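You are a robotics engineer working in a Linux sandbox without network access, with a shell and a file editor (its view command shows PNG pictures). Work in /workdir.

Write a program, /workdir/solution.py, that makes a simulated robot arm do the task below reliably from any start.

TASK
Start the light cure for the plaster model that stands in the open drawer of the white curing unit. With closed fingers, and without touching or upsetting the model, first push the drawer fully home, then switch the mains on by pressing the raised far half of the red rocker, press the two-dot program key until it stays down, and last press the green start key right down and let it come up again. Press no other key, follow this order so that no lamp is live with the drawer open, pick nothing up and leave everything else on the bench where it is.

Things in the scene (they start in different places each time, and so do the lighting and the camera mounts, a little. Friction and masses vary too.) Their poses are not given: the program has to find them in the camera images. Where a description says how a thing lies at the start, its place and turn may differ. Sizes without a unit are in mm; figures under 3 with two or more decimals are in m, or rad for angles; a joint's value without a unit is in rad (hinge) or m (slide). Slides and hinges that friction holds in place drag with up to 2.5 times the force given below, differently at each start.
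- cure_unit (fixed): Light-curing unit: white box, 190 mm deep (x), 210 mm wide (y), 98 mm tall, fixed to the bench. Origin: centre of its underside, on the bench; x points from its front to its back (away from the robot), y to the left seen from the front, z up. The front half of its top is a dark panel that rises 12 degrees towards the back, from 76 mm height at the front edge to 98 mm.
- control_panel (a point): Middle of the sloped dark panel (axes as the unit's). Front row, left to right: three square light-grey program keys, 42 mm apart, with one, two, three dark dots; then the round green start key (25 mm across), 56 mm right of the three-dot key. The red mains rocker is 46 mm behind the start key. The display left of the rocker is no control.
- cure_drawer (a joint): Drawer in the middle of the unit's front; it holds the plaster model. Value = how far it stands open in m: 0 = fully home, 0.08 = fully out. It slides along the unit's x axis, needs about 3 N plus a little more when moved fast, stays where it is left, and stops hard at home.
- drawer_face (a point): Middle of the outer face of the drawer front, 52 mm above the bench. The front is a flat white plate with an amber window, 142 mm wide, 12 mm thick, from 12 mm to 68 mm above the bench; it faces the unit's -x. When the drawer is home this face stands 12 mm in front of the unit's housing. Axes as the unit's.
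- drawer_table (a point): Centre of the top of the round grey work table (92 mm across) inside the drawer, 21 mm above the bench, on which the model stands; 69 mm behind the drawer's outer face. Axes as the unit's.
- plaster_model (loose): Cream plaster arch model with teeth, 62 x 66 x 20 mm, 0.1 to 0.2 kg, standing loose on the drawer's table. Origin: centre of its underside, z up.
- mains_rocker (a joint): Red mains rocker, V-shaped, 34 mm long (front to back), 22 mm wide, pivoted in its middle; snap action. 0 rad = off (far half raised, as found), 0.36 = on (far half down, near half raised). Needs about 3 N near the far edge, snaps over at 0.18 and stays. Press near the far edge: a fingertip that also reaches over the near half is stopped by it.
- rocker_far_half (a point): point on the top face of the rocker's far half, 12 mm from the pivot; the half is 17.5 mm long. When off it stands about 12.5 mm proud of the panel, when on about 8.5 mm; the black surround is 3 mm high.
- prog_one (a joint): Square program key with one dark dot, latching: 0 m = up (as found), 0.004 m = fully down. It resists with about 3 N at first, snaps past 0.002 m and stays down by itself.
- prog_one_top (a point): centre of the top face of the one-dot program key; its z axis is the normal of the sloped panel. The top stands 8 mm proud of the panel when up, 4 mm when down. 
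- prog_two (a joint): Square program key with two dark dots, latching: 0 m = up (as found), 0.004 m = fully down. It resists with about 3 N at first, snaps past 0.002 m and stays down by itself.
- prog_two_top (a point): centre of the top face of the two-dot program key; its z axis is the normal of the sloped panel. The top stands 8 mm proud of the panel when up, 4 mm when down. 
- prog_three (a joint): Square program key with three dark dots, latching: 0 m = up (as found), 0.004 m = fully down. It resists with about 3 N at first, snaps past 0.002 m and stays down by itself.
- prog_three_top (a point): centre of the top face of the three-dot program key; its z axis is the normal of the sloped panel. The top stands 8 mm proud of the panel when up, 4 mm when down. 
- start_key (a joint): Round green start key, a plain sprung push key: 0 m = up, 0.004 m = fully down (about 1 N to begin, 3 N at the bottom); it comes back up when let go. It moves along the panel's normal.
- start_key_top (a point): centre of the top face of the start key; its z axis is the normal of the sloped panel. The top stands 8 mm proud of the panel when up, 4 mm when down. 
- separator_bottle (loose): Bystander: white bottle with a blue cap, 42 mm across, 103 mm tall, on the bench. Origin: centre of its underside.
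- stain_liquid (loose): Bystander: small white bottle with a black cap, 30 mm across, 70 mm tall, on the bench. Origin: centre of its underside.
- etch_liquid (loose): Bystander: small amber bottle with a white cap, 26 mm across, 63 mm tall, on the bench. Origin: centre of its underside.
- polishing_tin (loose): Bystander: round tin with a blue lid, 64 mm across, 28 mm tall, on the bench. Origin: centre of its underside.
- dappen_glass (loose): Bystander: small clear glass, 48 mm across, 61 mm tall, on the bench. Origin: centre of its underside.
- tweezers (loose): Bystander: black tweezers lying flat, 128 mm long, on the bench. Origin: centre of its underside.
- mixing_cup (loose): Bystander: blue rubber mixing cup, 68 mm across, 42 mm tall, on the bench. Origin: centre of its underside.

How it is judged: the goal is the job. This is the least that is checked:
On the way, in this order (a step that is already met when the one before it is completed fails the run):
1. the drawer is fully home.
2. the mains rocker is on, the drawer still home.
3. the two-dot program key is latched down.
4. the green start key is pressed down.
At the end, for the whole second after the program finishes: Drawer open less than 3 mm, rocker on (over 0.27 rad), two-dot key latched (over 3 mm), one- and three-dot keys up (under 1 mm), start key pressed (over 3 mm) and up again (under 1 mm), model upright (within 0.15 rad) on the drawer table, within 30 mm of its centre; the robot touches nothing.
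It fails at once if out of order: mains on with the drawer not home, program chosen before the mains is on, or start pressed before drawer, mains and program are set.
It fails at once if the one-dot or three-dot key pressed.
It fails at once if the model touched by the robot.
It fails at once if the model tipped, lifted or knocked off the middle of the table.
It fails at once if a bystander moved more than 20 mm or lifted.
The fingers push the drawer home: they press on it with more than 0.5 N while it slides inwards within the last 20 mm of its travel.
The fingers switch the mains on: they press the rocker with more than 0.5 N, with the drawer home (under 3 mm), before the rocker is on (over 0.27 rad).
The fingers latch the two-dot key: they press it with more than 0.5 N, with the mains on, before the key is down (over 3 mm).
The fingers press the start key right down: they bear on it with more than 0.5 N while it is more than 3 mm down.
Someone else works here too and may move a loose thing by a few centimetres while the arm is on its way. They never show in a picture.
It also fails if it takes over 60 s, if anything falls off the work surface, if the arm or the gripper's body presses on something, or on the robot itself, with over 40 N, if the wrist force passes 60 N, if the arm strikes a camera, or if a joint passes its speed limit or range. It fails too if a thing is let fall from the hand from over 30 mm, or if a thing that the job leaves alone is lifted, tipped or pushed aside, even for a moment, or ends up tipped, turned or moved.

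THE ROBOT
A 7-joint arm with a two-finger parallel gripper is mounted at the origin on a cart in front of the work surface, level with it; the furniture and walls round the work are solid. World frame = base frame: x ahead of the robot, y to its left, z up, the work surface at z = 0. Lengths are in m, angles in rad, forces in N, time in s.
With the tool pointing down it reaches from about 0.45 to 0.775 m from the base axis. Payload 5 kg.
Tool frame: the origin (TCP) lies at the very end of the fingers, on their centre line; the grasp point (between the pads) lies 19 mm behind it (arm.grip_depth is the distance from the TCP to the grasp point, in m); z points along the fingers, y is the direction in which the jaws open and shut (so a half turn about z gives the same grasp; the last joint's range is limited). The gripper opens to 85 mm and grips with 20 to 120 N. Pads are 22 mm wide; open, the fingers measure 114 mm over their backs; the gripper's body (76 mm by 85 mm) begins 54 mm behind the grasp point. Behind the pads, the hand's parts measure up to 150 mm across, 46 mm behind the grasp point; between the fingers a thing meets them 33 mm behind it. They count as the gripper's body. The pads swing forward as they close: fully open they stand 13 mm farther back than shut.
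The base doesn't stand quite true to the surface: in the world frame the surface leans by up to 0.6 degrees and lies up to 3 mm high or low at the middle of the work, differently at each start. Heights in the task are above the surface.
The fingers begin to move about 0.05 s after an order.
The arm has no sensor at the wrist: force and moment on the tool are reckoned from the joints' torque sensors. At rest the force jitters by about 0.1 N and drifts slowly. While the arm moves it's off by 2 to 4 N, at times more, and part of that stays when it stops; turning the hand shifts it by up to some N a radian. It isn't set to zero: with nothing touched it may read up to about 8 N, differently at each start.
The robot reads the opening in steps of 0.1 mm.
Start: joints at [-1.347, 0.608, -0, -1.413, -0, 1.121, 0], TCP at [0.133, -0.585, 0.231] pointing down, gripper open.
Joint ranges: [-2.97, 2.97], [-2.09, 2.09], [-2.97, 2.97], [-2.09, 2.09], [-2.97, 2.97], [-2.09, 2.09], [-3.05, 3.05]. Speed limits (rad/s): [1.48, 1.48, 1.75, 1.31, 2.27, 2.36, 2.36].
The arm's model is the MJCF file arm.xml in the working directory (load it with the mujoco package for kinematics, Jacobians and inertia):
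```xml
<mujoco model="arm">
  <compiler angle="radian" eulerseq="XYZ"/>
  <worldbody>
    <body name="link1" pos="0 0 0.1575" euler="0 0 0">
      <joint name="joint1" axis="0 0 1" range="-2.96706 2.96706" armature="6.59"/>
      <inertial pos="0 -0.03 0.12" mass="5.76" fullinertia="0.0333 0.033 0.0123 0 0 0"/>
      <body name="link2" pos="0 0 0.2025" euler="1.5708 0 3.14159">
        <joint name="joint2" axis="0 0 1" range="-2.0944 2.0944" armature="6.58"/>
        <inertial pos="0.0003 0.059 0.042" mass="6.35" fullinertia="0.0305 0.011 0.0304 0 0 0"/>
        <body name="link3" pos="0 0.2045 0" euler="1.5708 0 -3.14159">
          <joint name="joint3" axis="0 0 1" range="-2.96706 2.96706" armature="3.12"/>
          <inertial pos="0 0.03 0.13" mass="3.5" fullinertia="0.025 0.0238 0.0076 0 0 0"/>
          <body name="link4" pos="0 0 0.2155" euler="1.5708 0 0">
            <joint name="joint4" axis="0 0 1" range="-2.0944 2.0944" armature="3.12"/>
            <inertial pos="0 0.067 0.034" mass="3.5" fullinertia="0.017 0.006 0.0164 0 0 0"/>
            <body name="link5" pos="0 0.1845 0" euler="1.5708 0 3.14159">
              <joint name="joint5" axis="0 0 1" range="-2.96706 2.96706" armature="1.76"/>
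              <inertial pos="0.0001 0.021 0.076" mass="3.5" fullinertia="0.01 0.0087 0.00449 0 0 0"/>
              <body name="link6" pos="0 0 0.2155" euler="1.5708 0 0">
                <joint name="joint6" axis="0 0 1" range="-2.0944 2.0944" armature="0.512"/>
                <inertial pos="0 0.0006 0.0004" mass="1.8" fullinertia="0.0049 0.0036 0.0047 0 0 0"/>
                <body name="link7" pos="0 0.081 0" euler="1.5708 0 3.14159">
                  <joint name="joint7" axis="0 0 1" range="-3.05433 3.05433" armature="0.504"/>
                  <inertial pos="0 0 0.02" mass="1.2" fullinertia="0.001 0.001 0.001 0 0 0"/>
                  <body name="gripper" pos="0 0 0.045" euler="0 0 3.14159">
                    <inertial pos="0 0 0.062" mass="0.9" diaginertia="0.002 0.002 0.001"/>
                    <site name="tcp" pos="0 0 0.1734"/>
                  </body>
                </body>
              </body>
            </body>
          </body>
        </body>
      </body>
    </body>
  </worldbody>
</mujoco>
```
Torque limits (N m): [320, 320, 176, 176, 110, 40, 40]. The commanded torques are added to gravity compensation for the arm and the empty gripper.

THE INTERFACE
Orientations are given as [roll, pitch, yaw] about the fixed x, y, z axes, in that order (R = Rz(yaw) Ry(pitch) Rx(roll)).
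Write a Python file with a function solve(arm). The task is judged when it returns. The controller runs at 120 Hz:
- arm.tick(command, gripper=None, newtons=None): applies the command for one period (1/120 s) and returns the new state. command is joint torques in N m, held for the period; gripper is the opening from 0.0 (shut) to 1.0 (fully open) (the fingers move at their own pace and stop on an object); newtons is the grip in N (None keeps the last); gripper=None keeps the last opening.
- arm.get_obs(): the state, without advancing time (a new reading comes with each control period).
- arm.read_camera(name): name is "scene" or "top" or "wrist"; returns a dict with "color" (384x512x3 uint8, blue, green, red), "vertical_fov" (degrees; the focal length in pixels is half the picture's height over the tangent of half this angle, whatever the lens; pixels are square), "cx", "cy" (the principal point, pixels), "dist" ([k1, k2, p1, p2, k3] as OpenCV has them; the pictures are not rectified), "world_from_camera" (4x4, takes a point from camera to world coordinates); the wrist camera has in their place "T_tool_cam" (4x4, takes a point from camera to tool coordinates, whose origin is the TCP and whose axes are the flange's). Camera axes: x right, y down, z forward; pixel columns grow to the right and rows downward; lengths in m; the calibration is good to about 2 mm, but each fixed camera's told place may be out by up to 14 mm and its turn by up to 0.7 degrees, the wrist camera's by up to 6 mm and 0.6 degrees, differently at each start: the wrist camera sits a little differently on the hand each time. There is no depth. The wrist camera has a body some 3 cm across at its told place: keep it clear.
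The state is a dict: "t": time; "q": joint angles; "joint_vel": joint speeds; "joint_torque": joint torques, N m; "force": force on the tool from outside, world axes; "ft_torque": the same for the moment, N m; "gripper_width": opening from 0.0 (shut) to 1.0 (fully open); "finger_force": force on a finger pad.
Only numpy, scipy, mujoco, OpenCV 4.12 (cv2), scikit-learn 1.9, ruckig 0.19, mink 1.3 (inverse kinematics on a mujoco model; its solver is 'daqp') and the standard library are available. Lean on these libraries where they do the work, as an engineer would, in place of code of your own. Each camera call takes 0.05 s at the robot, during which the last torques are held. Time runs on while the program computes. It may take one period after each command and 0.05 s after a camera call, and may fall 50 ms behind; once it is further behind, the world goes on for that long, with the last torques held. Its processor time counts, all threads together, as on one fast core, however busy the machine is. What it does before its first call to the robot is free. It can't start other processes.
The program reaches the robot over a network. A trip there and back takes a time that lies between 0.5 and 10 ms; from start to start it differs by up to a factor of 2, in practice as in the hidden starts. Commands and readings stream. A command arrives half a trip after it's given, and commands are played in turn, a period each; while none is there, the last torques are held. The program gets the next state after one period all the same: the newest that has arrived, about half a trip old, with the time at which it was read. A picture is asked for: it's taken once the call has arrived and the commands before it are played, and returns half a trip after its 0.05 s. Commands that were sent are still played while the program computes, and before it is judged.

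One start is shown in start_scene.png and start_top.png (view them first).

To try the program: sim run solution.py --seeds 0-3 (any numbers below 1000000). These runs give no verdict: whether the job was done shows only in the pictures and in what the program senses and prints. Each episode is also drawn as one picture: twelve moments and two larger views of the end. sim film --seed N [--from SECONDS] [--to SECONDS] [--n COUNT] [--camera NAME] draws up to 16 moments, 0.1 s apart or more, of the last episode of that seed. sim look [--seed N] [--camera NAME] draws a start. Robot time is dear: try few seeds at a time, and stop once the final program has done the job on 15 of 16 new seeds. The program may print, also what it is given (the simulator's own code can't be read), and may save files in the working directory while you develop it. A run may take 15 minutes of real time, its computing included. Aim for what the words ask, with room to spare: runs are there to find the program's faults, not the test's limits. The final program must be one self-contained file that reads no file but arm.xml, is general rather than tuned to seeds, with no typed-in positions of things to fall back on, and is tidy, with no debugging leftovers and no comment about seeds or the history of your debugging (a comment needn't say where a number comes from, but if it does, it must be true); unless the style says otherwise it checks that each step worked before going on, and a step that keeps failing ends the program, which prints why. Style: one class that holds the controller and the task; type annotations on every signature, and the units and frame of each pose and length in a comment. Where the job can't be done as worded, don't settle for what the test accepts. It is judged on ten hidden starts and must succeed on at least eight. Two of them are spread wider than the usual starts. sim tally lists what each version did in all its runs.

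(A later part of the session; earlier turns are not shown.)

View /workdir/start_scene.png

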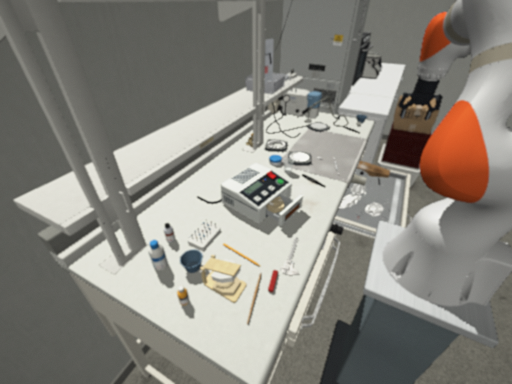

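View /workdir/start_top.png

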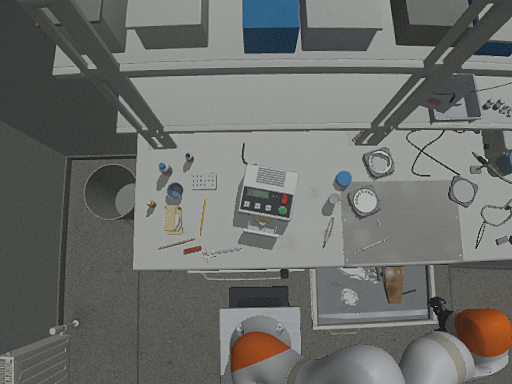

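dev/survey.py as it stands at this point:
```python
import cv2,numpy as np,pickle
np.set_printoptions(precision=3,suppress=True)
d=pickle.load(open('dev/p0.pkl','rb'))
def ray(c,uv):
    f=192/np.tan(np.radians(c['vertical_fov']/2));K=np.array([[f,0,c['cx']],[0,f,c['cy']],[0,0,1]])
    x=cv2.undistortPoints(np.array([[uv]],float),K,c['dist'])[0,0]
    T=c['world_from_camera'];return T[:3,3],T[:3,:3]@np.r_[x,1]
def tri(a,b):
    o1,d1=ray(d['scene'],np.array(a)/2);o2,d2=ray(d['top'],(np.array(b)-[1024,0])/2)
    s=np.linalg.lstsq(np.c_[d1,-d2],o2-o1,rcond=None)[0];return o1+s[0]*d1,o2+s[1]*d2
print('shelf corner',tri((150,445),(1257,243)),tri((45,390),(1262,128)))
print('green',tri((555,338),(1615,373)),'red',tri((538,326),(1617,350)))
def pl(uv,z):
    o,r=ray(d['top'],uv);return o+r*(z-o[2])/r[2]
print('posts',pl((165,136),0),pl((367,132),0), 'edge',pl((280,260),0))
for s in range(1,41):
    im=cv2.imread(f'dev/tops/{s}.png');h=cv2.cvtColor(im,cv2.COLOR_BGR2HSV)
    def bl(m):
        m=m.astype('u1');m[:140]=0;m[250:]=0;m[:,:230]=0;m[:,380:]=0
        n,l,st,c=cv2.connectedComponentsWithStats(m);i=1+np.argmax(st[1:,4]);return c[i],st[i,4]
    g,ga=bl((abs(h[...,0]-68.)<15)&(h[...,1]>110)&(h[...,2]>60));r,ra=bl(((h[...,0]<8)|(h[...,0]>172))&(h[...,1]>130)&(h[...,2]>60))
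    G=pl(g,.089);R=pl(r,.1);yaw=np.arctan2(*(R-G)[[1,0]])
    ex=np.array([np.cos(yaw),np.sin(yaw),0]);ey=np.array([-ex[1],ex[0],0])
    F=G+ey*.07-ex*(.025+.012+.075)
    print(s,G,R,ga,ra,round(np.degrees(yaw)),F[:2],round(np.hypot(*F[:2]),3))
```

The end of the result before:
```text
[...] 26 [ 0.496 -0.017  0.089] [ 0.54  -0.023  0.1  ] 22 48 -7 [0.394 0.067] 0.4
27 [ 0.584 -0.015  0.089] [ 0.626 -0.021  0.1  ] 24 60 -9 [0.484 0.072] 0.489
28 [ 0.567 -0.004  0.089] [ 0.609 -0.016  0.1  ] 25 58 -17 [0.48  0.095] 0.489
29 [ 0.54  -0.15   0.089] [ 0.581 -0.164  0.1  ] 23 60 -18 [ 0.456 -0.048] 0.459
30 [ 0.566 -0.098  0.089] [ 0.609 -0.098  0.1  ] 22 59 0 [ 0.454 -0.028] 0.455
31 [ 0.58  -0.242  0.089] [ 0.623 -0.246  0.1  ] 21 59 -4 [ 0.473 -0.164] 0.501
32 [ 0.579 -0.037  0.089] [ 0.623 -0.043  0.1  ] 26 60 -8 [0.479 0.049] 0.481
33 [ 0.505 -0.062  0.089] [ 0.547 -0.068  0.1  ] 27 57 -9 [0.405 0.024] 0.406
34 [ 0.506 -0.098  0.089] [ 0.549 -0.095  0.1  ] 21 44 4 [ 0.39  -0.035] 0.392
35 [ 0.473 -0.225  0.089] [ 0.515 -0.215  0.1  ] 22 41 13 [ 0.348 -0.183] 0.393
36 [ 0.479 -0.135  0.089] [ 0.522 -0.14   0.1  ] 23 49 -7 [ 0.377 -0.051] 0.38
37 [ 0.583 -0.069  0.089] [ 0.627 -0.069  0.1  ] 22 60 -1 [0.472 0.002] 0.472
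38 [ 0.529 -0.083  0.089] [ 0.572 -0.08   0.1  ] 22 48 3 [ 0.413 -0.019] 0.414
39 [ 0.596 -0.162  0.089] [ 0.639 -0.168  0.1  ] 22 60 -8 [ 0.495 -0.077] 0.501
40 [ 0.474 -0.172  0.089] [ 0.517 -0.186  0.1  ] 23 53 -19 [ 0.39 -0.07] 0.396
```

```bash
cd /workdir; python - <<'E'
s=open('dev/survey.py').read()
s=s.replace("    G=pl(g,.089)","""    sift=cv2.SIFT_create(contrastThreshold=.02);mk=np.zeros((384,512),'u1');mk[130:330,345:]=255;mk[170:270,130:245]=255;mk[260:310,180:345]=255
    k1,d1=sift.detectAndCompute(im,mk);k0,d0=sift.detectAndCompute(d['top']['color'],mk)
    m=[a for a,b in cv2.BFMatcher().knnMatch(d1,d0,k=2) if a.distance<.75*b.distance]
    A,inl=cv2.estimateAffine2D(np.array([k1[a.queryIdx].pt for a in m]),np.array([k0[a.trainIdx].pt for a in m]),ransacReprojThreshold=1.5)
    g=A@np.r_[g,1];r=A@np.r_[r,1]
    G=pl(g,.089)""").replace("print(s,G","print(s,inl.sum(),G")
open('dev/survey.py','w').write(s)
E
python dev/survey.py
```

```text
shelf corner (array([0.792, 0.514, 0.24 ]), array([0.795, 0.518, 0.243])) (array([1.008, 0.51 , 0.233]), array([1.015, 0.521, 0.241]))
green (array([ 0.583, -0.118,  0.084]), array([ 0.573, -0.121,  0.083])) red (array([ 0.623, -0.122,  0.098]), array([ 0.615, -0.125,  0.097]))
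posts [ 0.807  0.406 -0.   ] [ 0.808 -0.438  0.   ] edge [ 0.29  -0.059  0.   ]
1 263 [ 0.571 -0.12   0.089] [ 0.616 -0.122  0.1  ] 26 66 -3 [ 0.463 -0.044] 0.465
2 42 [ 0.514 -0.032  0.089] [ 0.556 -0.043  0.1  ] 24 56 -14 [0.423 0.063] 0.427
3 38 [ 0.471 -0.223  0.089] [ 0.515 -0.217  0.1  ] 24 60 8 [ 0.351 -0.169] 0.389
4 45 [ 0.497 -0.043  0.089] [ 0.539 -0.055  0.1  ] 26 61 -16 [0.409 0.055] 0.412
5 45 [ 0.611 -0.06   0.089] [ 0.653 -0.067  0.1  ] 23 54 -9 [0.511 0.027] 0.512
6 48 [ 0.592 -0.084  0.089] [ 0.635 -0.074  0.1  ] 21 46 13 [ 0.467 -0.041] 0.469
7 60 [ 0.574 -0.136  0.089] [ 0.617 -0.144  0.1  ] 25 61 -11 [ 0.477 -0.046] 0.479
8 55 [ 0.55  -0.089  0.089] [ 0.593 -0.082  0.1  ] 22 58 9 [ 0.428 -0.038] 0.429
9 36 [ 0.56  -0.129  0.089] [ 0.603 -0.121  0.1  ] 23 59 10 [ 0.437 -0.079] 0.444
10 53 [ 0.483 -0.156  0.089] [ 0.525 -0.166  0.1  ] 21 52 -14 [ 0.391 -0.062] 0.395
11 38 [ 0.609 -0.096  0.089] [ 0.651 -0.085  0.1  ] 26 58 16 [ 0.483 -0.059] 0.486
12 43 [ 0.553 -0.036  0.089] [ 0.596 -0.046  0.1  ] 22 61 -12 [0.458 0.055] 0.462
13 66 [ 0.601 -0.045  0.089] [ 0.645 -0.053  0.1  ] 22 46 -9 [0.501 0.042] 0.503
14 41 [ 0.576 -0.087  0.089] [ 0.618 -0.08   0.1  ] 26 56 10 [ 0.454 -0.038] 0.455
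15 42 [ 0.542 -0.054  0.089] [ 0.584 -0.068  0.1  ] 23 46 -19 [0.46 0.05] 0.463
16 55 [ 0.581 -0.145  0.089] [ 0.625 -0.15   0.1  ] 26 62 -6 [ 0.477 -0.064] 0.481
17 64 [ 0.613 -0.213  0.089] [ 0.655 -0.203  0.1  ] 24 57 14 [ 0.488 -0.173] 0.517
18 45 [ 0.551 -0.073  0.089] [ 0.594 -0.083  0.1  ] 23 59 -13 [0.459 0.021] 0.459
19 49 [ 0.519 -0.105  0.089] [ 0.56  -0.118  0.1  ] 21 56 -17 [ 0.433 -0.005] 0.433
20 38 [ 0.603 -0.182  0.089] [ 0.646 -0.182  0.1  ] 25 52 0 [ 0.491 -0.112] 0.503
21 52 [ 0.501 -0.189  0.089] [ 0.543 -0.202  0.1  ] 24 57 -16 [ 0.413 -0.091] 0.423
22 43 [ 0.59  -0.276  0.089] [ 0.632 -0.272  0.1  ] 22 59 5 [ 0.472 -0.217] 0.519
23 31 [ 0.541 -0.025  0.089] [ 0.582 -0.035  0.1  ] 24 54 -14 [0.448 0.069] 0.454
24 45 [ 0.621 -0.199  0.089] [ 0.666 -0.2    0.1  ] 24 58 -1 [ 0.511 -0.126] 0.526
25 33 [ 0.596 -0.171  0.089] [ 0.638 -0.176  0.1  ] 22 53 -7 [ 0.493 -0.088] 0.501
26 50 [ 0.518 -0.013  0.089] [ 0.562 -0.018  0.1  ] 22 48 -7 [0.415 0.07 ] 0.421
27 49 [ 0.59  -0.02   0.089] [ 0.633 -0.025  0.1  ] 24 60 -7 [0.487 0.062] 0.491
28 58 [ 0.583 -0.014  0.089] [ 0.625 -0.027  0.1  ] 25 58 -17 [0.497 0.086] 0.505
29 56 [ 0.578 -0.14   0.089] [ 0.619 -0.153  0.1  ] 23 60 -18 [ 0.493 -0.038] 0.494
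30 57 [ 0.578 -0.086  0.089] [ 0.621 -0.085  0.1  ] 22 59 2 [ 0.464 -0.019] 0.464
31 49 [ 0.603 -0.247  0.089] [ 0.647 -0.249  0.1  ] 21 59 -4 [ 0.495 -0.17 ] 0.524
32 41 [ 0.602 -0.038  0.089] [ 0.646 -0.044  0.1  ] 26 60 -8 [0.5   0.046] 0.503
33 44 [ 0.545 -0.039  0.089] [ 0.586 -0.045  0.1  ] 27 57 -8 [0.444 0.047] 0.446
34 65 [ 0.507 -0.089  0.089] [ 0.55  -0.087  0.1  ] 21 44 3 [ 0.392 -0.025] 0.393
35 66 [ 0.498 -0.223  0.089] [ 0.54  -0.212  0.1  ] 22 41 15 [ 0.372 -0.183] 0.415
36 46 [ 0.514 -0.115  0.089] [ 0.557 -0.121  0.1  ] 23 49 -8 [ 0.412 -0.031] 0.413
37 53 [ 0.614 -0.055  0.089] [ 0.659 -0.054  0.1  ] 22 60 1 [0.501 0.013] 0.501
38 52 [ 0.561 -0.064  0.089] [ 0.603 -0.061  0.1  ] 22 48 4 [ 0.445 -0.001] 0.445
39 49 [ 0.6   -0.143  0.089] [ 0.643 -0.149  0.1  ] 22 60 -8 [ 0.499 -0.058] 0.502
40 39 [ 0.507 -0.146  0.089] [ 0.549 -0.159  0.1  ] 23 53 -17 [ 0.42  -0.046] 0.423
```

```bash
cd /workdir; cat > dev/base.py <<'E'
import pickle, time
import cv2, mink, mujoco, numpy as np
from ruckig import InputParameter, Ruckig, Trajectory
from scipy.spatial.transform import Rotation as Rot
DT=1/120
VL=np.array([1.48,1.48,1.75,1.31,2.27,2.36,2.36])
class B:
    def __init__(s,arm):
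        s.arm=arm; s.m=mujoco.MjModel.from_xml_path('arm.xml'); s.m.opt.gravity[:]=0; s.d=mujoco.MjData(s.m)
        s.cfg=mink.Configuration(s.m); s.task=mink.FrameTask('tcp','site',1.0,0.3); s.post=mink.PostureTask(s.m,cost=[0,0,.05,0,0,0,0]); s.post.set_target(np.zeros(7))
        s.lim=[mink.ConfigurationLimit(s.m,min_distance_from_limits=.03)]
        s.o=arm.get_obs(); s.q=np.array(s.o['q']); s.v=np.zeros(7); s.I=np.zeros(7); s.log=[]; s.pics=[]; s.tag=''; s.hist=[(s.q,s.v)]*2
    def fk(s,q):
        s.d.qpos[:]=q; mujoco.mj_kinematics(s.m,s.d); T=np.eye(4); T[:3,:3]=s.d.site_xmat[0].reshape(3,3); T[:3,3]=s.d.site_xpos[0]; return T
    def ik(s,T,q,n=50):
        s.cfg.update(q); s.task.set_target(mink.SE3.from_matrix(T))
        for i in range(n):
            v=mink.solve_ik(s.cfg,[s.task,s.post],1.,'daqp',damping=1e-5,limits=s.lim); v*=min(1,.3/max(1e-9,abs(v).max())); s.cfg.integrate_inplace(v,1.)
            if abs(v).max()<1e-5: break
        return s.cfg.q.copy()
    def tick(s,q,v=np.zeros(7),a=np.zeros(7)):
        s.hist=[s.hist[-1],(q,v)]; qr,vr=s.hist[0]
        e=qr-s.o['q']; ed=vr-s.o['joint_vel']; s.I=np.clip(s.I+e*DT*1200,-3,3)
        s.d.qpos[:]=s.o['q']; s.d.qvel[:]=v; s.d.qacc[:]=a+400*e+32*ed+s.I; mujoco.mj_inverse(s.m,s.d)
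        tau=s.d.qfrc_inverse-0+s.d.qfrc_constraint
        s.o=s.arm.tick(tau,gripper=0.); s.q=q; s.v=v
        s.log.append((s.tag,s.o,q.copy(),tau.copy()))
    def hold(s,t):
        for i in range(int(t/DT)): s.tick(s.q)
    def traj(s,a,b,v,acc,j):
        n=len(a); i=InputParameter(n); i.current_position=list(a); i.target_position=list(b); i.max_velocity=list(v); i.max_acceleration=[acc]*n; i.max_jerk=[j]*n
        t=Trajectory(n); Ruckig(n).calculate(i,t)
        for k in np.arange(DT,t.duration+DT,DT): yield [np.array(x) for x in t.at_time(min(k,t.duration))]
    def mj(s,T):
        q0=s.q.copy(); q0[0]=np.arctan2(T[1,3],T[0,3]); q=s.ik(T,q0); print('ik',q.round(2),np.abs(s.fk(q)-T).max().round(4))
        for x in s.traj(s.q,q,VL*.6,2.5,15): s.tick(*x)
    def line(s,p,speed,stop=None):
        T=s.fk(s.q); p0=T[:3,3].copy(); L=np.linalg.norm(p-p0); u=(p-p0)/L
        for x,_,_ in s.traj([0],[L],[speed],.5,5):
            T[:3,3]=p0+u*x[0]; q=s.ik(T,s.q,1); v=(q-s.q)/DT; s.tick(q,v,np.clip((v-s.v)/DT,-3,3))
            if stop and stop(): return True
        return False
    def pic(s,n='wrist'):
        c=s.arm.read_camera(n); c['q']=np.array(s.o['q']); c['T']=s.fk(c['q']); c['tag']=s.tag; s.pics.append(c); s.o=s.arm.get_obs(); return c
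    def coarse(s):
        c=s.pic('top'); h=cv2.cvtColor(c['color'],cv2.COLOR_BGR2HSV)
        def bl(m,z):
            n,l,st,ce=cv2.connectedComponentsWithStats(m.astype('u1')); ce=ce[1:][(st[1:,4]>8)&(st[1:,4]<150)]
            f=192/np.tan(np.radians(c['vertical_fov']/2));K=np.array([[f,0,c['cx']],[0,f,c['cy']],[0,0,1]])
            x=cv2.undistortPoints(ce[:,None],K,c['dist'])[:,0]; T=c['world_from_camera']; r=np.c_[x,np.ones(len(x))]@T[:3,:3].T
            return T[:3,3]+r*((z-T[2,3])/r[:,2:])
        G=bl((abs(h[...,0]-68.)<15)&(h[...,1]>110)&(h[...,2]>60),.089);R=bl(((h[...,0]<8)|(h[...,0]>172))&(h[...,1]>130)&(h[...,2]>60),.1)
        g,r=min(((g,r) for g in G for r in R),key=lambda a:abs(np.linalg.norm(a[0]-a[1])-.046))
        return g,np.arctan2(*(r-g)[[1,0]])
def pose(p,yaw,lean=0,az=0):
    T=np.eye(4); T[:3,:3]=(Rot.from_rotvec(-lean*np.array([-np.sin(az),np.cos(az),0]))*Rot.from_euler('xyz',[np.pi,0,yaw])).as_matrix(); T[:3,3]=p; return T
E
cp dev/base.py dev/probe1.py; cat >> dev/probe1.py <<'E'
def solve(arm):
    s=B(arm); print(s.fk(s.q).round(2))
    g,yaw=s.coarse(); Rz=Rot.from_euler('z',yaw).as_matrix(); c=g+Rz@[.02,.07,0]; print(g,yaw)
    for a,h in [(0,.14),(-1.2,.14),(1.2,.14),(0,.09)]:
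        s.tag=f'look{a}'
        s.mj(pose(c+[0,0,h]-.035*np.array([np.cos(yaw+a),np.sin(yaw+a),0]),yaw+a)); s.hold(.4); s.pic(); s.hold(.1)
    s.tag='front'; s.mj(pose(c+Rz@[-.11,0,.12],yaw)); s.hold(.4); s.pic()
    s.tag='wait'; t=time.process_time()
    while time.process_time()-t<1: pass
    s.hold(.5)
    s.tag='down'; p=s.fk(s.q)[:3,3]; s.line(p-[0,0,.02],.01); s.hold(.3)
    s.tag='fwd'; p=s.fk(s.q)[:3,3]; s.line(p+[.05,0,0],.03); s.hold(.3)
    pickle.dump((s.log,s.pics),open('dev/p1.pkl','wb'))
E
python - <<'E'
import sys; sys.path.insert(0,'dev')
from base import *
class A:
    def get_obs(s): return {'q':np.array([-1.347,0.608,0,-1.413,0,1.121,0])}
s=B(A()); print(s.fk(s.q).round(2))
for yaw in (0,1.2,-1.2):
    q0=s.q.copy();q0[0]=0
    t=time.time();q=s.ik(pose([.55,0,.22],yaw),q0);print(q.round(2),time.time()-t)
E
```

```text
[[ 0.22 -0.98 -0.    0.13]
 [-0.98 -0.22  0.   -0.58]
 [-0.   -0.   -1.    0.23]
 [ 0.    0.    0.    1.  ]]
[ 0.    0.52 -0.   -1.6  -0.    1.03  0.  ] 0.003512859344482422
[ 0.    0.52  0.   -1.6  -0.    1.03 -1.2 ] 0.00360870361328125
[ 0.    0.52 -0.   -1.6  -0.    1.03  1.2 ] 0.003552675247192383
```

```bash
cd /workdir; sim run dev/probe1.py --seeds 1; cat > dev/plot.py <<'E'
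import cv2,numpy as np
def plot(series,fn,t,W=1600,H=200,marks=()):
    im=np.full((H*len(series),W,3),255,'u1');cols=[(0,0,255),(0,150,0),(255,0,0),(0,150,150),(150,0,150),(150,150,0),(0,0,0)]
    X=(t-t[0])/(t[-1]-t[0])*(W-1)
    for k,(n,y) in enumerate(series):
        y=np.array(y).reshape(len(t),-1);lo,hi=y.min(),y.max()+1e-9
        for g in np.linspace(lo,hi,5):
            yy=int(k*H+H-8-(g-lo)/(hi-lo)*(H-24));cv2.line(im,(0,yy),(W,yy),(220,220,220));cv2.putText(im,f'{g:.2f}',(0,yy),0,.4,(0,0,0))
        for j in range(y.shape[1]): cv2.polylines(im,[np.c_[X,k*H+H-8-(y[:,j]-lo)/(hi-lo)*(H-24)].astype('i4')],False,cols[j],1,cv2.LINE_AA)
        cv2.putText(im,n,(60,k*H+14),0,.5,(0,0,0))
    for tt in np.arange(np.ceil(t[0]),t[-1]): x=int(np.interp(tt,t,X));cv2.line(im,(x,0),(x,len(im)),(220,220,220));cv2.putText(im,str(int(tt)),(x,len(im)-2),0,.4,(0,0,0))
    cv2.imwrite(fn,im)
E
python - <<'E'
import sys; sys.path.insert(0,'dev')
from base import *; from plot import plot
class A:
    def get_obs(s): return {'q':np.zeros(7)}
s=B(A()); log,pics=pickle.load(open('dev/p1.pkl','rb'))
t=np.array([l[1]['t'] for l in log])
plot([('err mm',[1e3*(s.fk(l[1]['q'])-s.fk(l[2]))[:3,3] for l in log]),('qerr mrad',[1e3*(l[1]['q']-l[2]) for l in log]),('F',[l[1]['force'] for l in log]),('tau',[l[3] for l in log]),('v',[l[1]['joint_vel'] for l in log])],'m2.png',t)
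ims=[p['color'] for p in pics]
cv2.imwrite('m.png',np.vstack([np.hstack(ims[:3]),np.hstack(ims[3:6])]))
E
```

View /workdir/m.png

View /workdir/m2.png

```text
seed 1: ran (18.0 s, 0.44 s of it while the program computed)
  peaks (forces smoothed over 0.04 s; joint_speed as a share of its limit): {'wrist_N': 3.1, 'joint_speed': 0.6}
  printed:
    [[ 0.22 -0.98 -0.    0.13]
     [-0.98 -0.22  0.   -0.58]
     [-0.   -0.   -1.    0.23]
     [ 0.    0.    0.    1.  ]]
    [ 0.57143963 -0.11975408  0.089     ] -0.05123585265192955
    ik [-0.09  0.53 -0.   -1.55 -0.    1.06 -0.04] 0.0
    ik [-0.03  0.58 -0.   -1.47 -0.    1.09  1.22] 0.0
    ik [-0.14  0.58  0.   -1.46 -0.    1.1  -1.29] 0.0
    ik [-0.09  0.59 -0.   -1.59 -0.    0.96 -0.04] 0.0
    ik [-0.09  0.4   0.   -1.8  -0.    0.93 -0.04] 0.0
seed 1 drawn, picture: /workdir/pics/film_2_1.png
1 run
```

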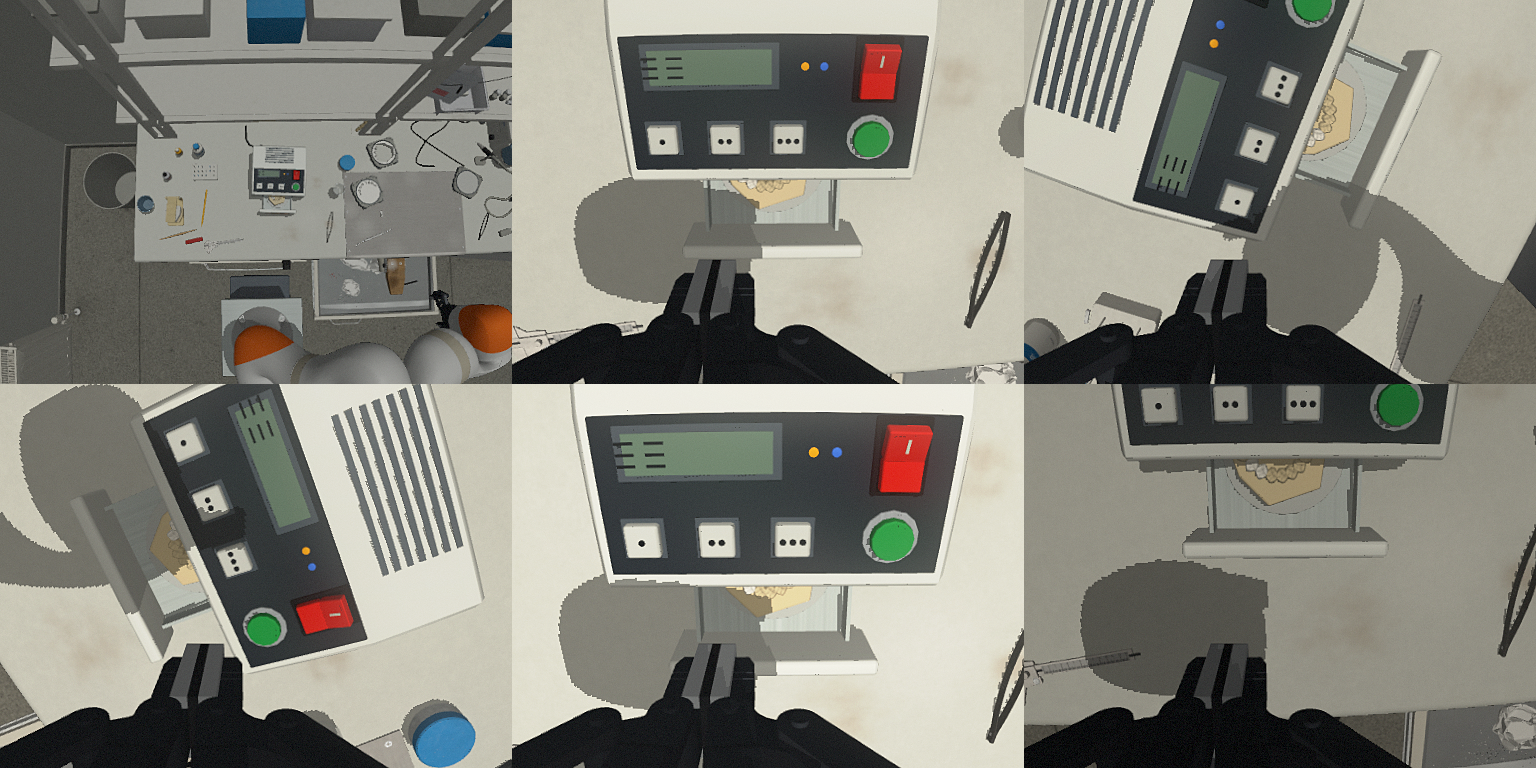

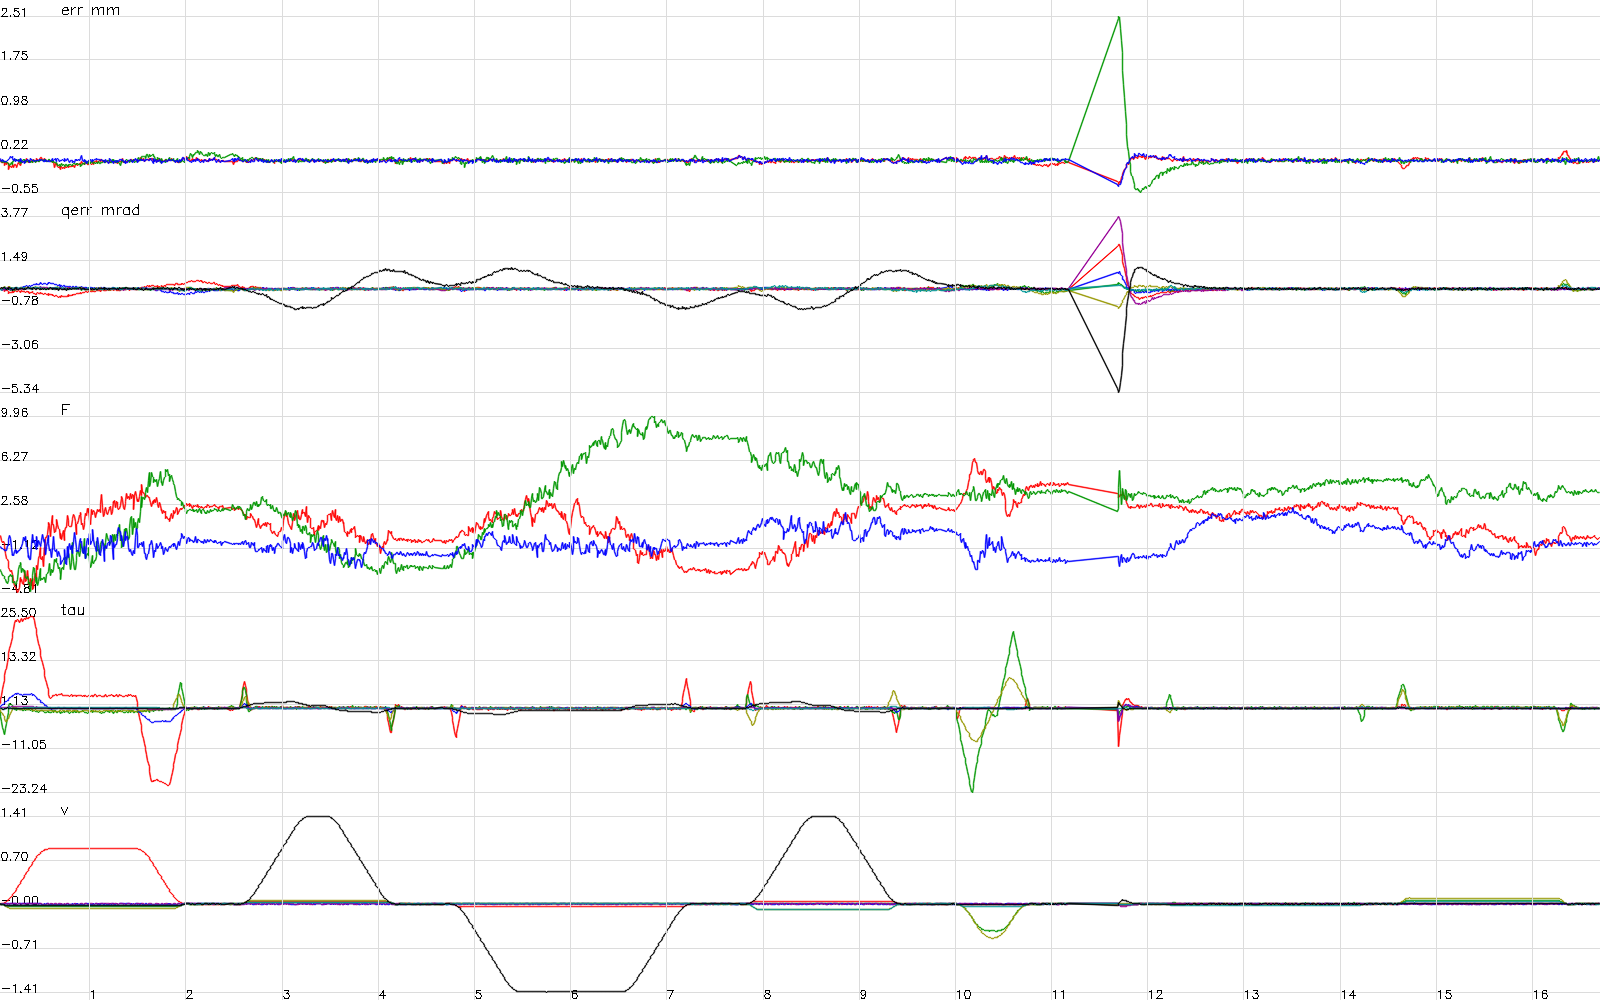

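```bash
cd /workdir; cat > dev/geo.py <<'E'
import sys; sys.path.insert(0,'dev')
from base import *
from scipy.optimize import least_squares
np.set_printoptions(precision=2,suppress=True,linewidth=150)
log,pics=pickle.load(open('dev/p1.pkl','rb'))
cv2.imwrite('m.png',np.vstack([cv2.resize(pics[4]['color'][20:210,60:470],None,fx=3.5,fy=3.5,interpolation=cv2.INTER_CUBIC),cv2.resize(pics[3]['color'][40:290,0:410],None,fx=3.5,fy=3.5,interpolation=cv2.INTER_CUBIC)]))
for p in pics[1:]:
    im=p['color'];g=cv2.cvtColor(im,cv2.COLOR_BGR2GRAY);cl=cv2.morphologyEx(g,cv2.MORPH_CLOSE,cv2.getStructuringElement(cv2.MORPH_ELLIPSE,(11,11)))
    n,l,st,c=cv2.connectedComponentsWithStats((g<.5*cl).astype('u1'))
    print([(tuple(c[i].round(1).tolist()),int(st[i,4])) for i in range(1,n) if 12<st[i,4]<70 and max(st[i,2:4])<11])
im=pics[1]['color'];h=cv2.cvtColor(im,cv2.COLOR_BGR2HSV)
for n,(u,v) in dict(green=(359,138),disp=(220,65),red=(368,85),mark=(370,61),key=(150,131),dot=(150,142),panel=(300,100)).items(): print(n,im[v,u],h[v,u])
E
python dev/geo.py
```

View /workdir/m.png

```text
[((139.0, 58.7), 15), ((208.4, 141.2), 23), ((216.7, 141.1), 20), ((267.6, 140.8), 19), ((276.0, 140.9), 20), ((284.0, 141.0), 21), ((150.0, 141.8), 21), ((352.2, 166.4), 18), ((178.5, 274.3), 19), ((125.6, 325.9), 21), ((72.0, 330.2), 20), ((38.1, 338.8), 13), ((3.7, 342.9), 14), ((383.5, 382.1), 13)]
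[((259.6, 77.6), 22), ((256.1, 85.9), 22), ((253.1, 94.1), 22), ((235.0, 142.1), 21), ((232.2, 149.8), 20), ((212.9, 201.7), 18), ((509.9, 227.9), 16), ((178.4, 274.2), 20), ((395.5, 298.6), 14), ((133.2, 323.4), 24), ((154.0, 321.3), 16), ((10.9, 352.6), 20), ((197.6, 362.2), 13), ((157.6, 374.9), 17)]
[((261.1, 21.7), 14), ((183.0, 58.5), 26), ((207.0, 116.0), 21), ((210.2, 123.8), 25), ((230.0, 170.0), 21), ((233.0, 177.0), 21), ((236.0, 184.3), 18), ((178.2, 274.5), 17), ((414.0, 360.8), 16), ((189.0, 380.4), 22)]
[((270.5, 158.0), 28), ((280.3, 157.9), 29), ((290.4, 157.9), 29), ((129.2, 159.1), 32), ((199.3, 158.5), 30), ((209.3, 158.4), 29), ((178.7, 274.2), 17), ((238.4, 290.7), 36), ((383.8, 381.8), 13)]
[((201.0, 20.1), 28), ((210.6, 20.2), 32), ((269.4, 19.5), 31), ((278.7, 19.5), 30), ((288.3, 19.5), 32), ((134.2, 21.6), 32), ((235.4, 274.6), 14), ((3.5, 289.1), 15), ((14.1, 288.2), 18), ((193.4, 321.8), 19), ((177.8, 330.1), 13), ((275.6, 349.1), 14), ((133.3, 351.9), 15), ((335.6, 353.8), 17), ((137.5, 360.5), 17), ((274.2, 360.5), 18), ((356.6, 365.8), 16), ((71.4, 366.8), 15), ((364.6, 370.4), 14), ((277.7, 371.8), 13), ((351.6, 373.8), 16), ((262.5, 374.6), 13), ((295.8, 380.1), 14), ((222.6, 382.1), 17), ((241.5, 382.2), 13)]
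green [ 66 142  50] [ 65 165 142]
disp [102 121 105] [ 55  40 121]
red [ 40  43 205] [  1 205 205]
mark [171 193 177] [ 52  29 193]
key [188 202 201] [ 32  18 202]
dot [34 33 33] [120   8  34]
panel [57 56 52] [96 22 57]
```

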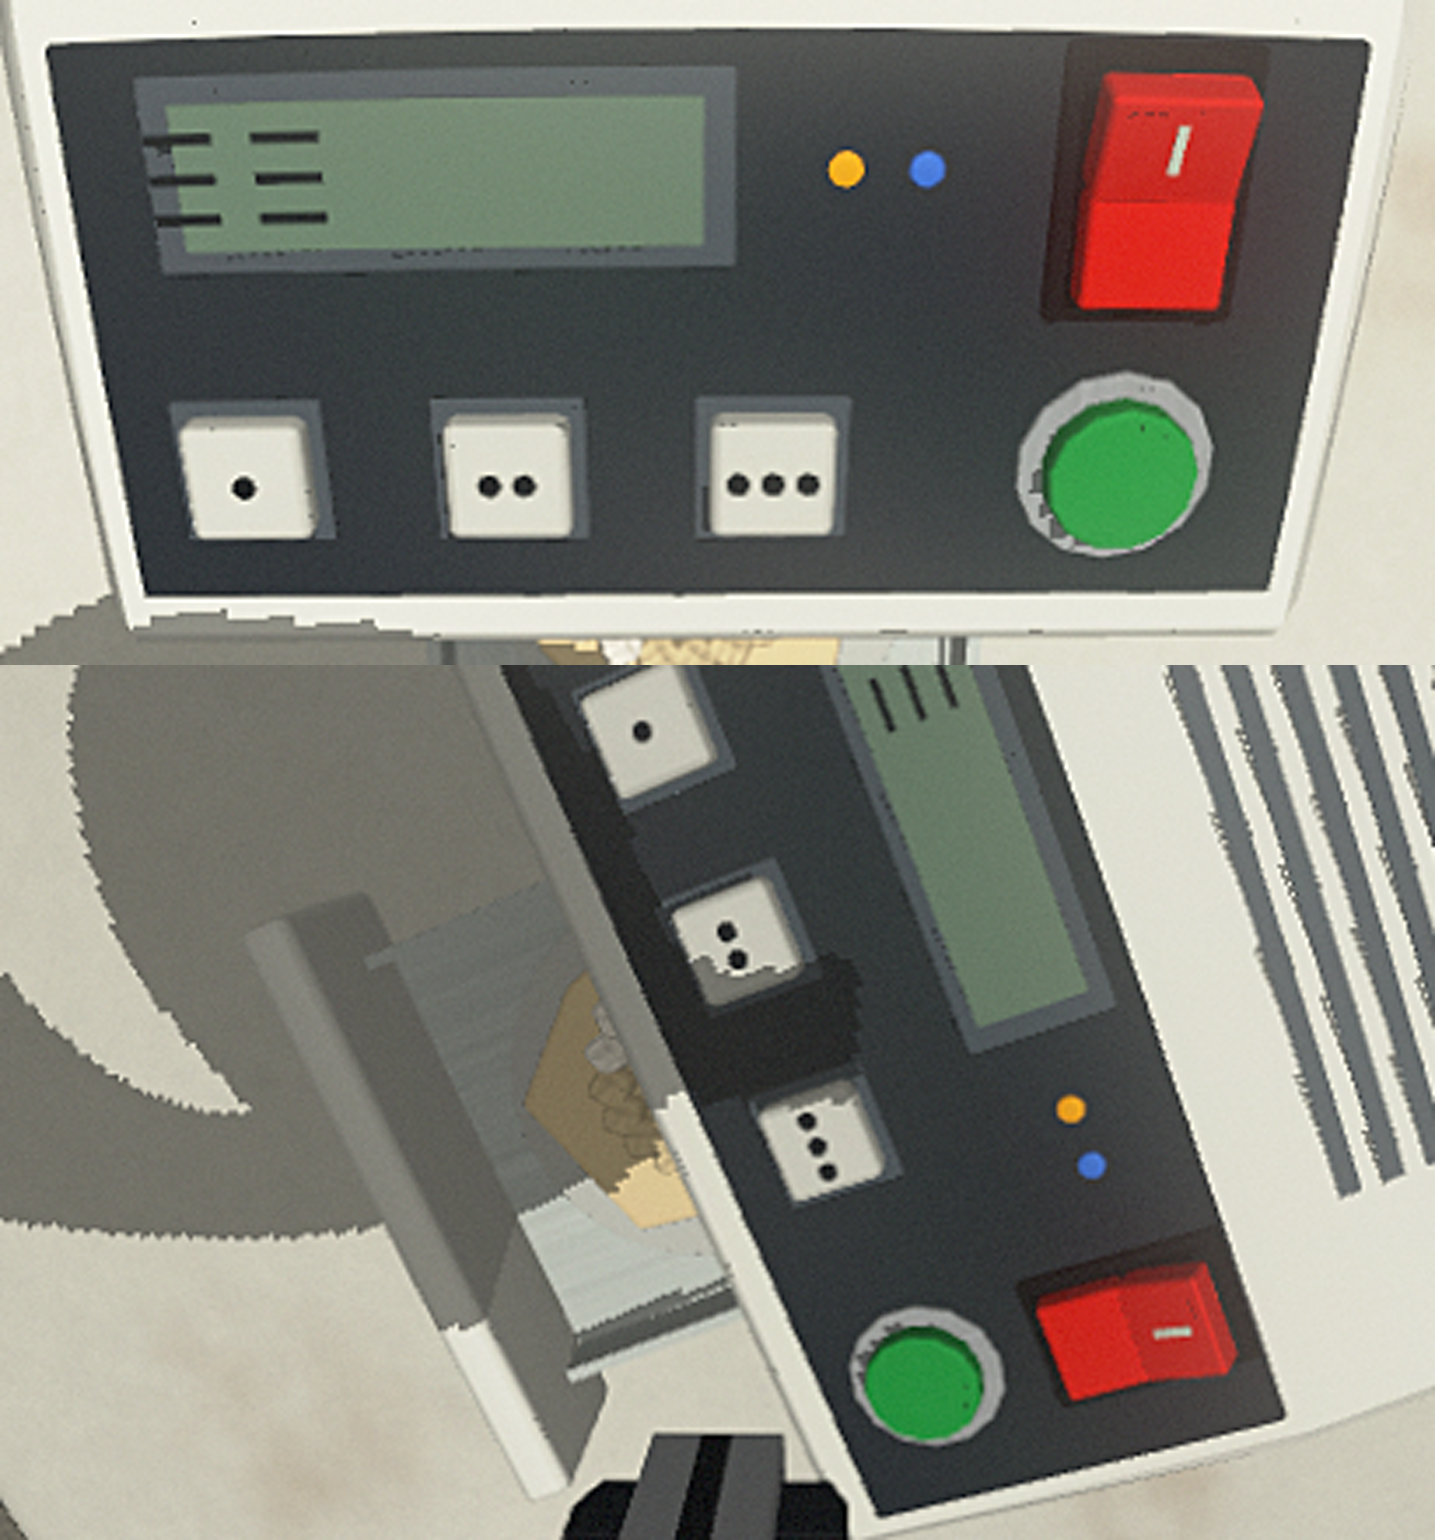

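```bash
cd /workdir; cat > dev/geo2.py <<'E'
import sys; sys.path.insert(0,'dev')
from base import *
from scipy.optimize import least_squares
np.set_printoptions(precision=2,suppress=True,linewidth=150)
log,pics=pickle.load(open('dev/p1.pkl','rb'));pics=pics[1:]
obs={}
obs['k1']={0:(150,141.8),1:(212.9,201.7),2:(183,58.5),3:(129.2,159.1),4:(134.2,21.6)}
obs['k2']={0:(212.55,141.15),1:(233.6,145.95),2:(208.6,119.9),3:(204.3,158.45),4:(205.8,20.15)}
obs['k3']={0:(275.9,140.9),1:(256.3,85.9),2:(233,177.1),3:(280.4,157.9),4:(278.8,19.5)}
def big(m):
    n,l,st,c=cv2.connectedComponentsWithStats(m.astype('u1'));i=1+np.argmax(st[1:,4]);return c[i],l==i
for k in ['g','r','mark','blue']: obs[k]={}
for i in [0,2,3]:
    h=cv2.cvtColor(pics[i]['color'],cv2.COLOR_BGR2HSV)
    obs['g'][i]=big((abs(h[...,0]-68.)<15)&(h[...,1]>110)&(h[...,2]>50))[0]
    c,m=big(((h[...,0]<8)|(h[...,0]>172))&(h[...,1]>130)&(h[...,2]>70))
    from scipy.ndimage import binary_fill_holes as fh
    obs['r'][i]=big(fh(m))[0];obs['mark'][i]=big(fh(m)&~m)[0]
z=lambda x,y:(60+(x+.5)/3.5-.5,20+(y+.5)/3.5-.5)
obs['cornerFR']={3:z(1268,590),2:(877/3.5-.4,40+(1517-665)/3.5-.4),0:(399,167)}
obs['cornerBR']={3:z(1370,41),2:(1285/3.5-.4,40+(1416-665)/3.5-.4),0:(415.5,36)}
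obs['cornerFL']={3:z(146,595),0:(124.5,169.5),2:(144,39)}
obs['drawerL']={4:(160,171),0:(172,256.5),1:(416,52)}
obs['drawerR']={4:(363,170.5),0:(349,256),2:(152.5,278)}
del obs['blue']
names=list(obs)
def proj(p,X,dc):
    T=p['T']@p['T_tool_cam'];D=np.eye(4);D[:3,:3]=Rot.from_rotvec(dc[:3]).as_matrix();D[:3,3]=dc[3:];T=T@D
    f=192/np.tan(np.radians(p['vertical_fov']/2));K=np.array([[f,0,p['cx']],[0,f,p['cy']],[0,0,1]])
    return cv2.projectPoints(((X-T[:3,3])@T[:3,:3])[None],np.zeros(3),np.zeros(3),K,p['dist'])[0].ravel()
def res(x):
    return np.concatenate([(proj(pics[i],x[6+3*j:9+3*j],x[:6])-uv)*(1 if j<3 else .3) for j,n in enumerate(names) for i,uv in obs[n].items()]+[x[:3]/.02,x[3:6]/.012])
r=least_squares(res,np.r_[np.zeros(6),np.tile([.58,-.05,.09],len(names))]);print(r.fun,np.degrees(r.x[:3]),r.x[3:6]*1e3)
P=dict(zip(names,r.x[6:].reshape(-1,3)));ey=P['k1']-P['k3'];yaw=np.arctan2(-ey[0],ey[1]);print(yaw)
R=Rot.from_euler('z',yaw).as_matrix();Rp=R@Rot.from_euler('y',-12,degrees=True).as_matrix()
for n in names: print(n,P[n]*1e3,(P[n]-P['k2'])@R*1e3,(P[n]-P['k2'])@Rp*1e3)
print('tip',proj(pics[0],(pics[0]['T']@[.011,0,0,1])[:3],r.x[:6]))
E
python dev/geo2.py
```

```text
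[ -2.73  -2.22  -3.32  -3.32  -0.03  -1.84   4.69   5.37  -2.16   0.48  -2.54  -2.67  -3.13  -0.86   0.    -2.75   4.43   4.45   0.16   1.38  -2.52
  -3.13  -2.76   0.14  -0.02  -3.39   3.79   3.96   1.81   2.06  -0.39  -0.93  -0.15  -1.13   1.13   1.11  -0.31  -1.02   0.22  -2.07   1.51   1.68
  -0.3   -0.98   0.3   -2.25   1.57   1.74   1.23   0.62  -0.46  -0.54  -0.83  -0.82   1.65   1.83   0.19  -2.45  -0.29  -1.11   0.92   1.2   -0.8
  -1.38  -0.05  -0.24  12.09  12.1    8.48 -13.55  -7.23  18.02   0.28  -0.05  -1.09  -1.24  -0.68   1.31  -4.62   4.08   1.04  -1.58  -2.27  -0.73] [-5.29  4.68  1.2 ] [-18.91 -27.29  -8.8 ]
-0.05136565445354756
k1 [590.26   1.72  93.13] [ 0.2  41.83  0.37] [ 0.27 41.83  0.32]
k2 [587.92 -40.05  92.75] [0. 0. 0.] [0. 0. 0.]
k3 [585.92 -82.7   94.12] [  0.2  -42.7    1.36] [  0.48 -42.7    1.29]
g [ 583.68 -141.15   93.86] [   0.96 -101.19    1.11] [   1.17 -101.19    0.88]
r [ 631.13 -141.45  104.55] [ 48.36 -99.05  11.8 ] [ 49.76 -99.05   1.49]
mark [ 637.68 -140.9   111.06] [ 54.88 -98.16  18.3 ] [ 57.48 -98.16   6.49]
cornerFR [ 557.33 -175.21   85.12] [ -23.6  -136.56   -7.63] [ -24.67 -136.56   -2.56]
cornerBR [ 652.58 -168.64  112.52] [  71.18 -125.1    19.77] [  73.74 -125.1     4.53]
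cornerFL [573.07  21.97  90.87] [-18.01  61.17  -1.89] [-18.01  61.17   1.9 ]
drawerL [-1.32e+09  2.14e+08 -2.79e+09] [-1.33e+09  1.46e+08 -2.79e+09] [-1.88e+09  1.46e+08 -2.45e+09]
drawerR [ 489.9  -137.22   92.15] [ -92.89 -102.08   -0.61] [ -90.99 -102.08   18.72]
tip [233.52 273.07]
```

```bash
cd /workdir; sed -i "s/,1:(416,52)}/,1:(341,227)}/; s/2:(152.5,278)}/2:(152.5,278),1:(416,52)}/" dev/geo2.py; python dev/geo2.py;  sed -i "s/^del obs\['blue'\]/del obs['blue'],obs['drawerL'],obs['drawerR']/" dev/geo2.py; python dev/geo2.py
```

```text
[-0.   -0.03 -0.05 -0.08 -0.05  0.09  0.02 -0.04 -0.12  0.06  0.04  0.1   0.17 -0.    0.07 -0.14 -0.09  0.03  0.1  -0.14 -0.03 -0.07  0.11 -0.02
  0.02  0.01 -0.05  0.04 -0.   -0.05  0.01 -0.01 -0.01  0.02 -0.01 -0.    0.02 -0.04  0.06 -0.04 -0.01  0.08  0.   -0.02 -0.04  0.03 -0.01 -0.02
  0.32 -0.24 -0.11  0.01 -0.34  0.19 -0.13  0.08  0.04  0.08  0.09 -0.1  -0.12  0.01  0.12 -0.31 -0.25  0.13  0.34  0.71  0.24  0.05 -1.01  0.21
 -0.05 -0.05  0.18 -0.25  0.09  0.07  0.21  0.3   0.1   0.12  0.14  0.27 -0.16 -0.05] [0.11 0.14 0.16] [ 3.28 -1.98 -0.64]
-0.04945978672693952
k1 [588.91   0.86  91.78] [ 0.04 41.94 -0.  ] [ 0.03 41.94 -0.01]
k2 [586.8  -41.03  91.78] [0. 0. 0.] [0. 0. 0.]
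k3 [584.76 -82.98  91.65] [  0.04 -42.    -0.13] [  0.01 -42.    -0.13]
g [ 582.64 -139.14   87.87] [  0.7  -98.2   -3.91] [ -0.13 -98.2   -3.97]
r [ 627.65 -141.53   98.69] [ 45.77 -98.36   6.91] [ 46.2  -98.36  -2.75]
mark [ 633.61 -141.17  106.75] [ 51.71 -97.7   14.97] [ 53.69 -97.7    3.89]
cornerFR [ 555.82 -173.63   68.86] [ -24.39 -133.98  -22.92] [ -28.62 -133.98  -17.35]
cornerBR [ 648.27 -172.53   97.87] [  67.9  -128.31    6.09] [  67.68 -128.31   -8.16]
cornerFL [569.39  23.51  82.53] [-20.58  63.59  -9.25] [-22.05  63.59  -4.77]
drawerL [488.95   2.32  60.7 ] [-99.87  38.46 -31.08] [-104.15   38.46   -9.64]
drawerR [ 484.7  -139.37   65.3 ] [ -97.12 -103.27  -26.48] [-100.5  -103.27   -5.71]
tip [205.54 253.24]
[-0.02 -0.03 -0.1  -0.04 -0.03  0.11  0.03 -0.05 -0.1   0.1   0.02  0.1   0.13  0.04  0.1  -0.13 -0.08  0.02  0.12 -0.1  -0.04 -0.07  0.06  0.01
  0.05  0.03 -0.03  0.03  0.02 -0.    0.   -0.01 -0.02  0.02 -0.01 -0.01  0.02 -0.04  0.06 -0.04 -0.01  0.08  0.   -0.02 -0.04  0.03 -0.01 -0.02
  0.32 -0.25 -0.11  0.01 -0.34  0.2  -0.13  0.08  0.04  0.08  0.09 -0.1  -0.11  0.01  0.11 -0.31 -0.25  0.13  0.1   0.14  0.13  0.26 -0.17 -0.05] [0.11 0.16 0.15] [ 3.16 -2.   -0.64]
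-0.04926577432478149
k1 [588.92   0.88  91.66] [ 0.04 41.96 -0.01] [ 0.03 41.96 -0.02]
k2 [586.82 -41.02  91.67] [0. 0. 0.] [0. 0. 0.]
k3 [584.79 -82.99  91.55] [  0.04 -42.02  -0.12] [  0.01 -42.02  -0.13]
g [ 582.64 -139.22   87.62] [  0.66 -98.28  -4.06] [ -0.2  -98.28  -4.11]
r [ 627.69 -141.6    98.45] [ 45.77 -98.44   6.78] [ 46.18 -98.44  -2.89]
mark [ 633.66 -141.23  106.53] [ 51.72 -97.78  14.86] [ 53.68 -97.78   3.78]
cornerFR [ 555.79 -173.77   68.57] [ -24.46 -134.12  -23.11] [ -28.72 -134.12  -17.52]
cornerBR [ 648.35 -172.64   97.62] [  67.93 -128.43    5.94] [  67.68 -128.43   -8.31]
cornerFL [569.38  23.55  82.34] [-20.61  63.63  -9.33] [-22.09  63.63  -4.84]
tip [205.66 253.33]
```

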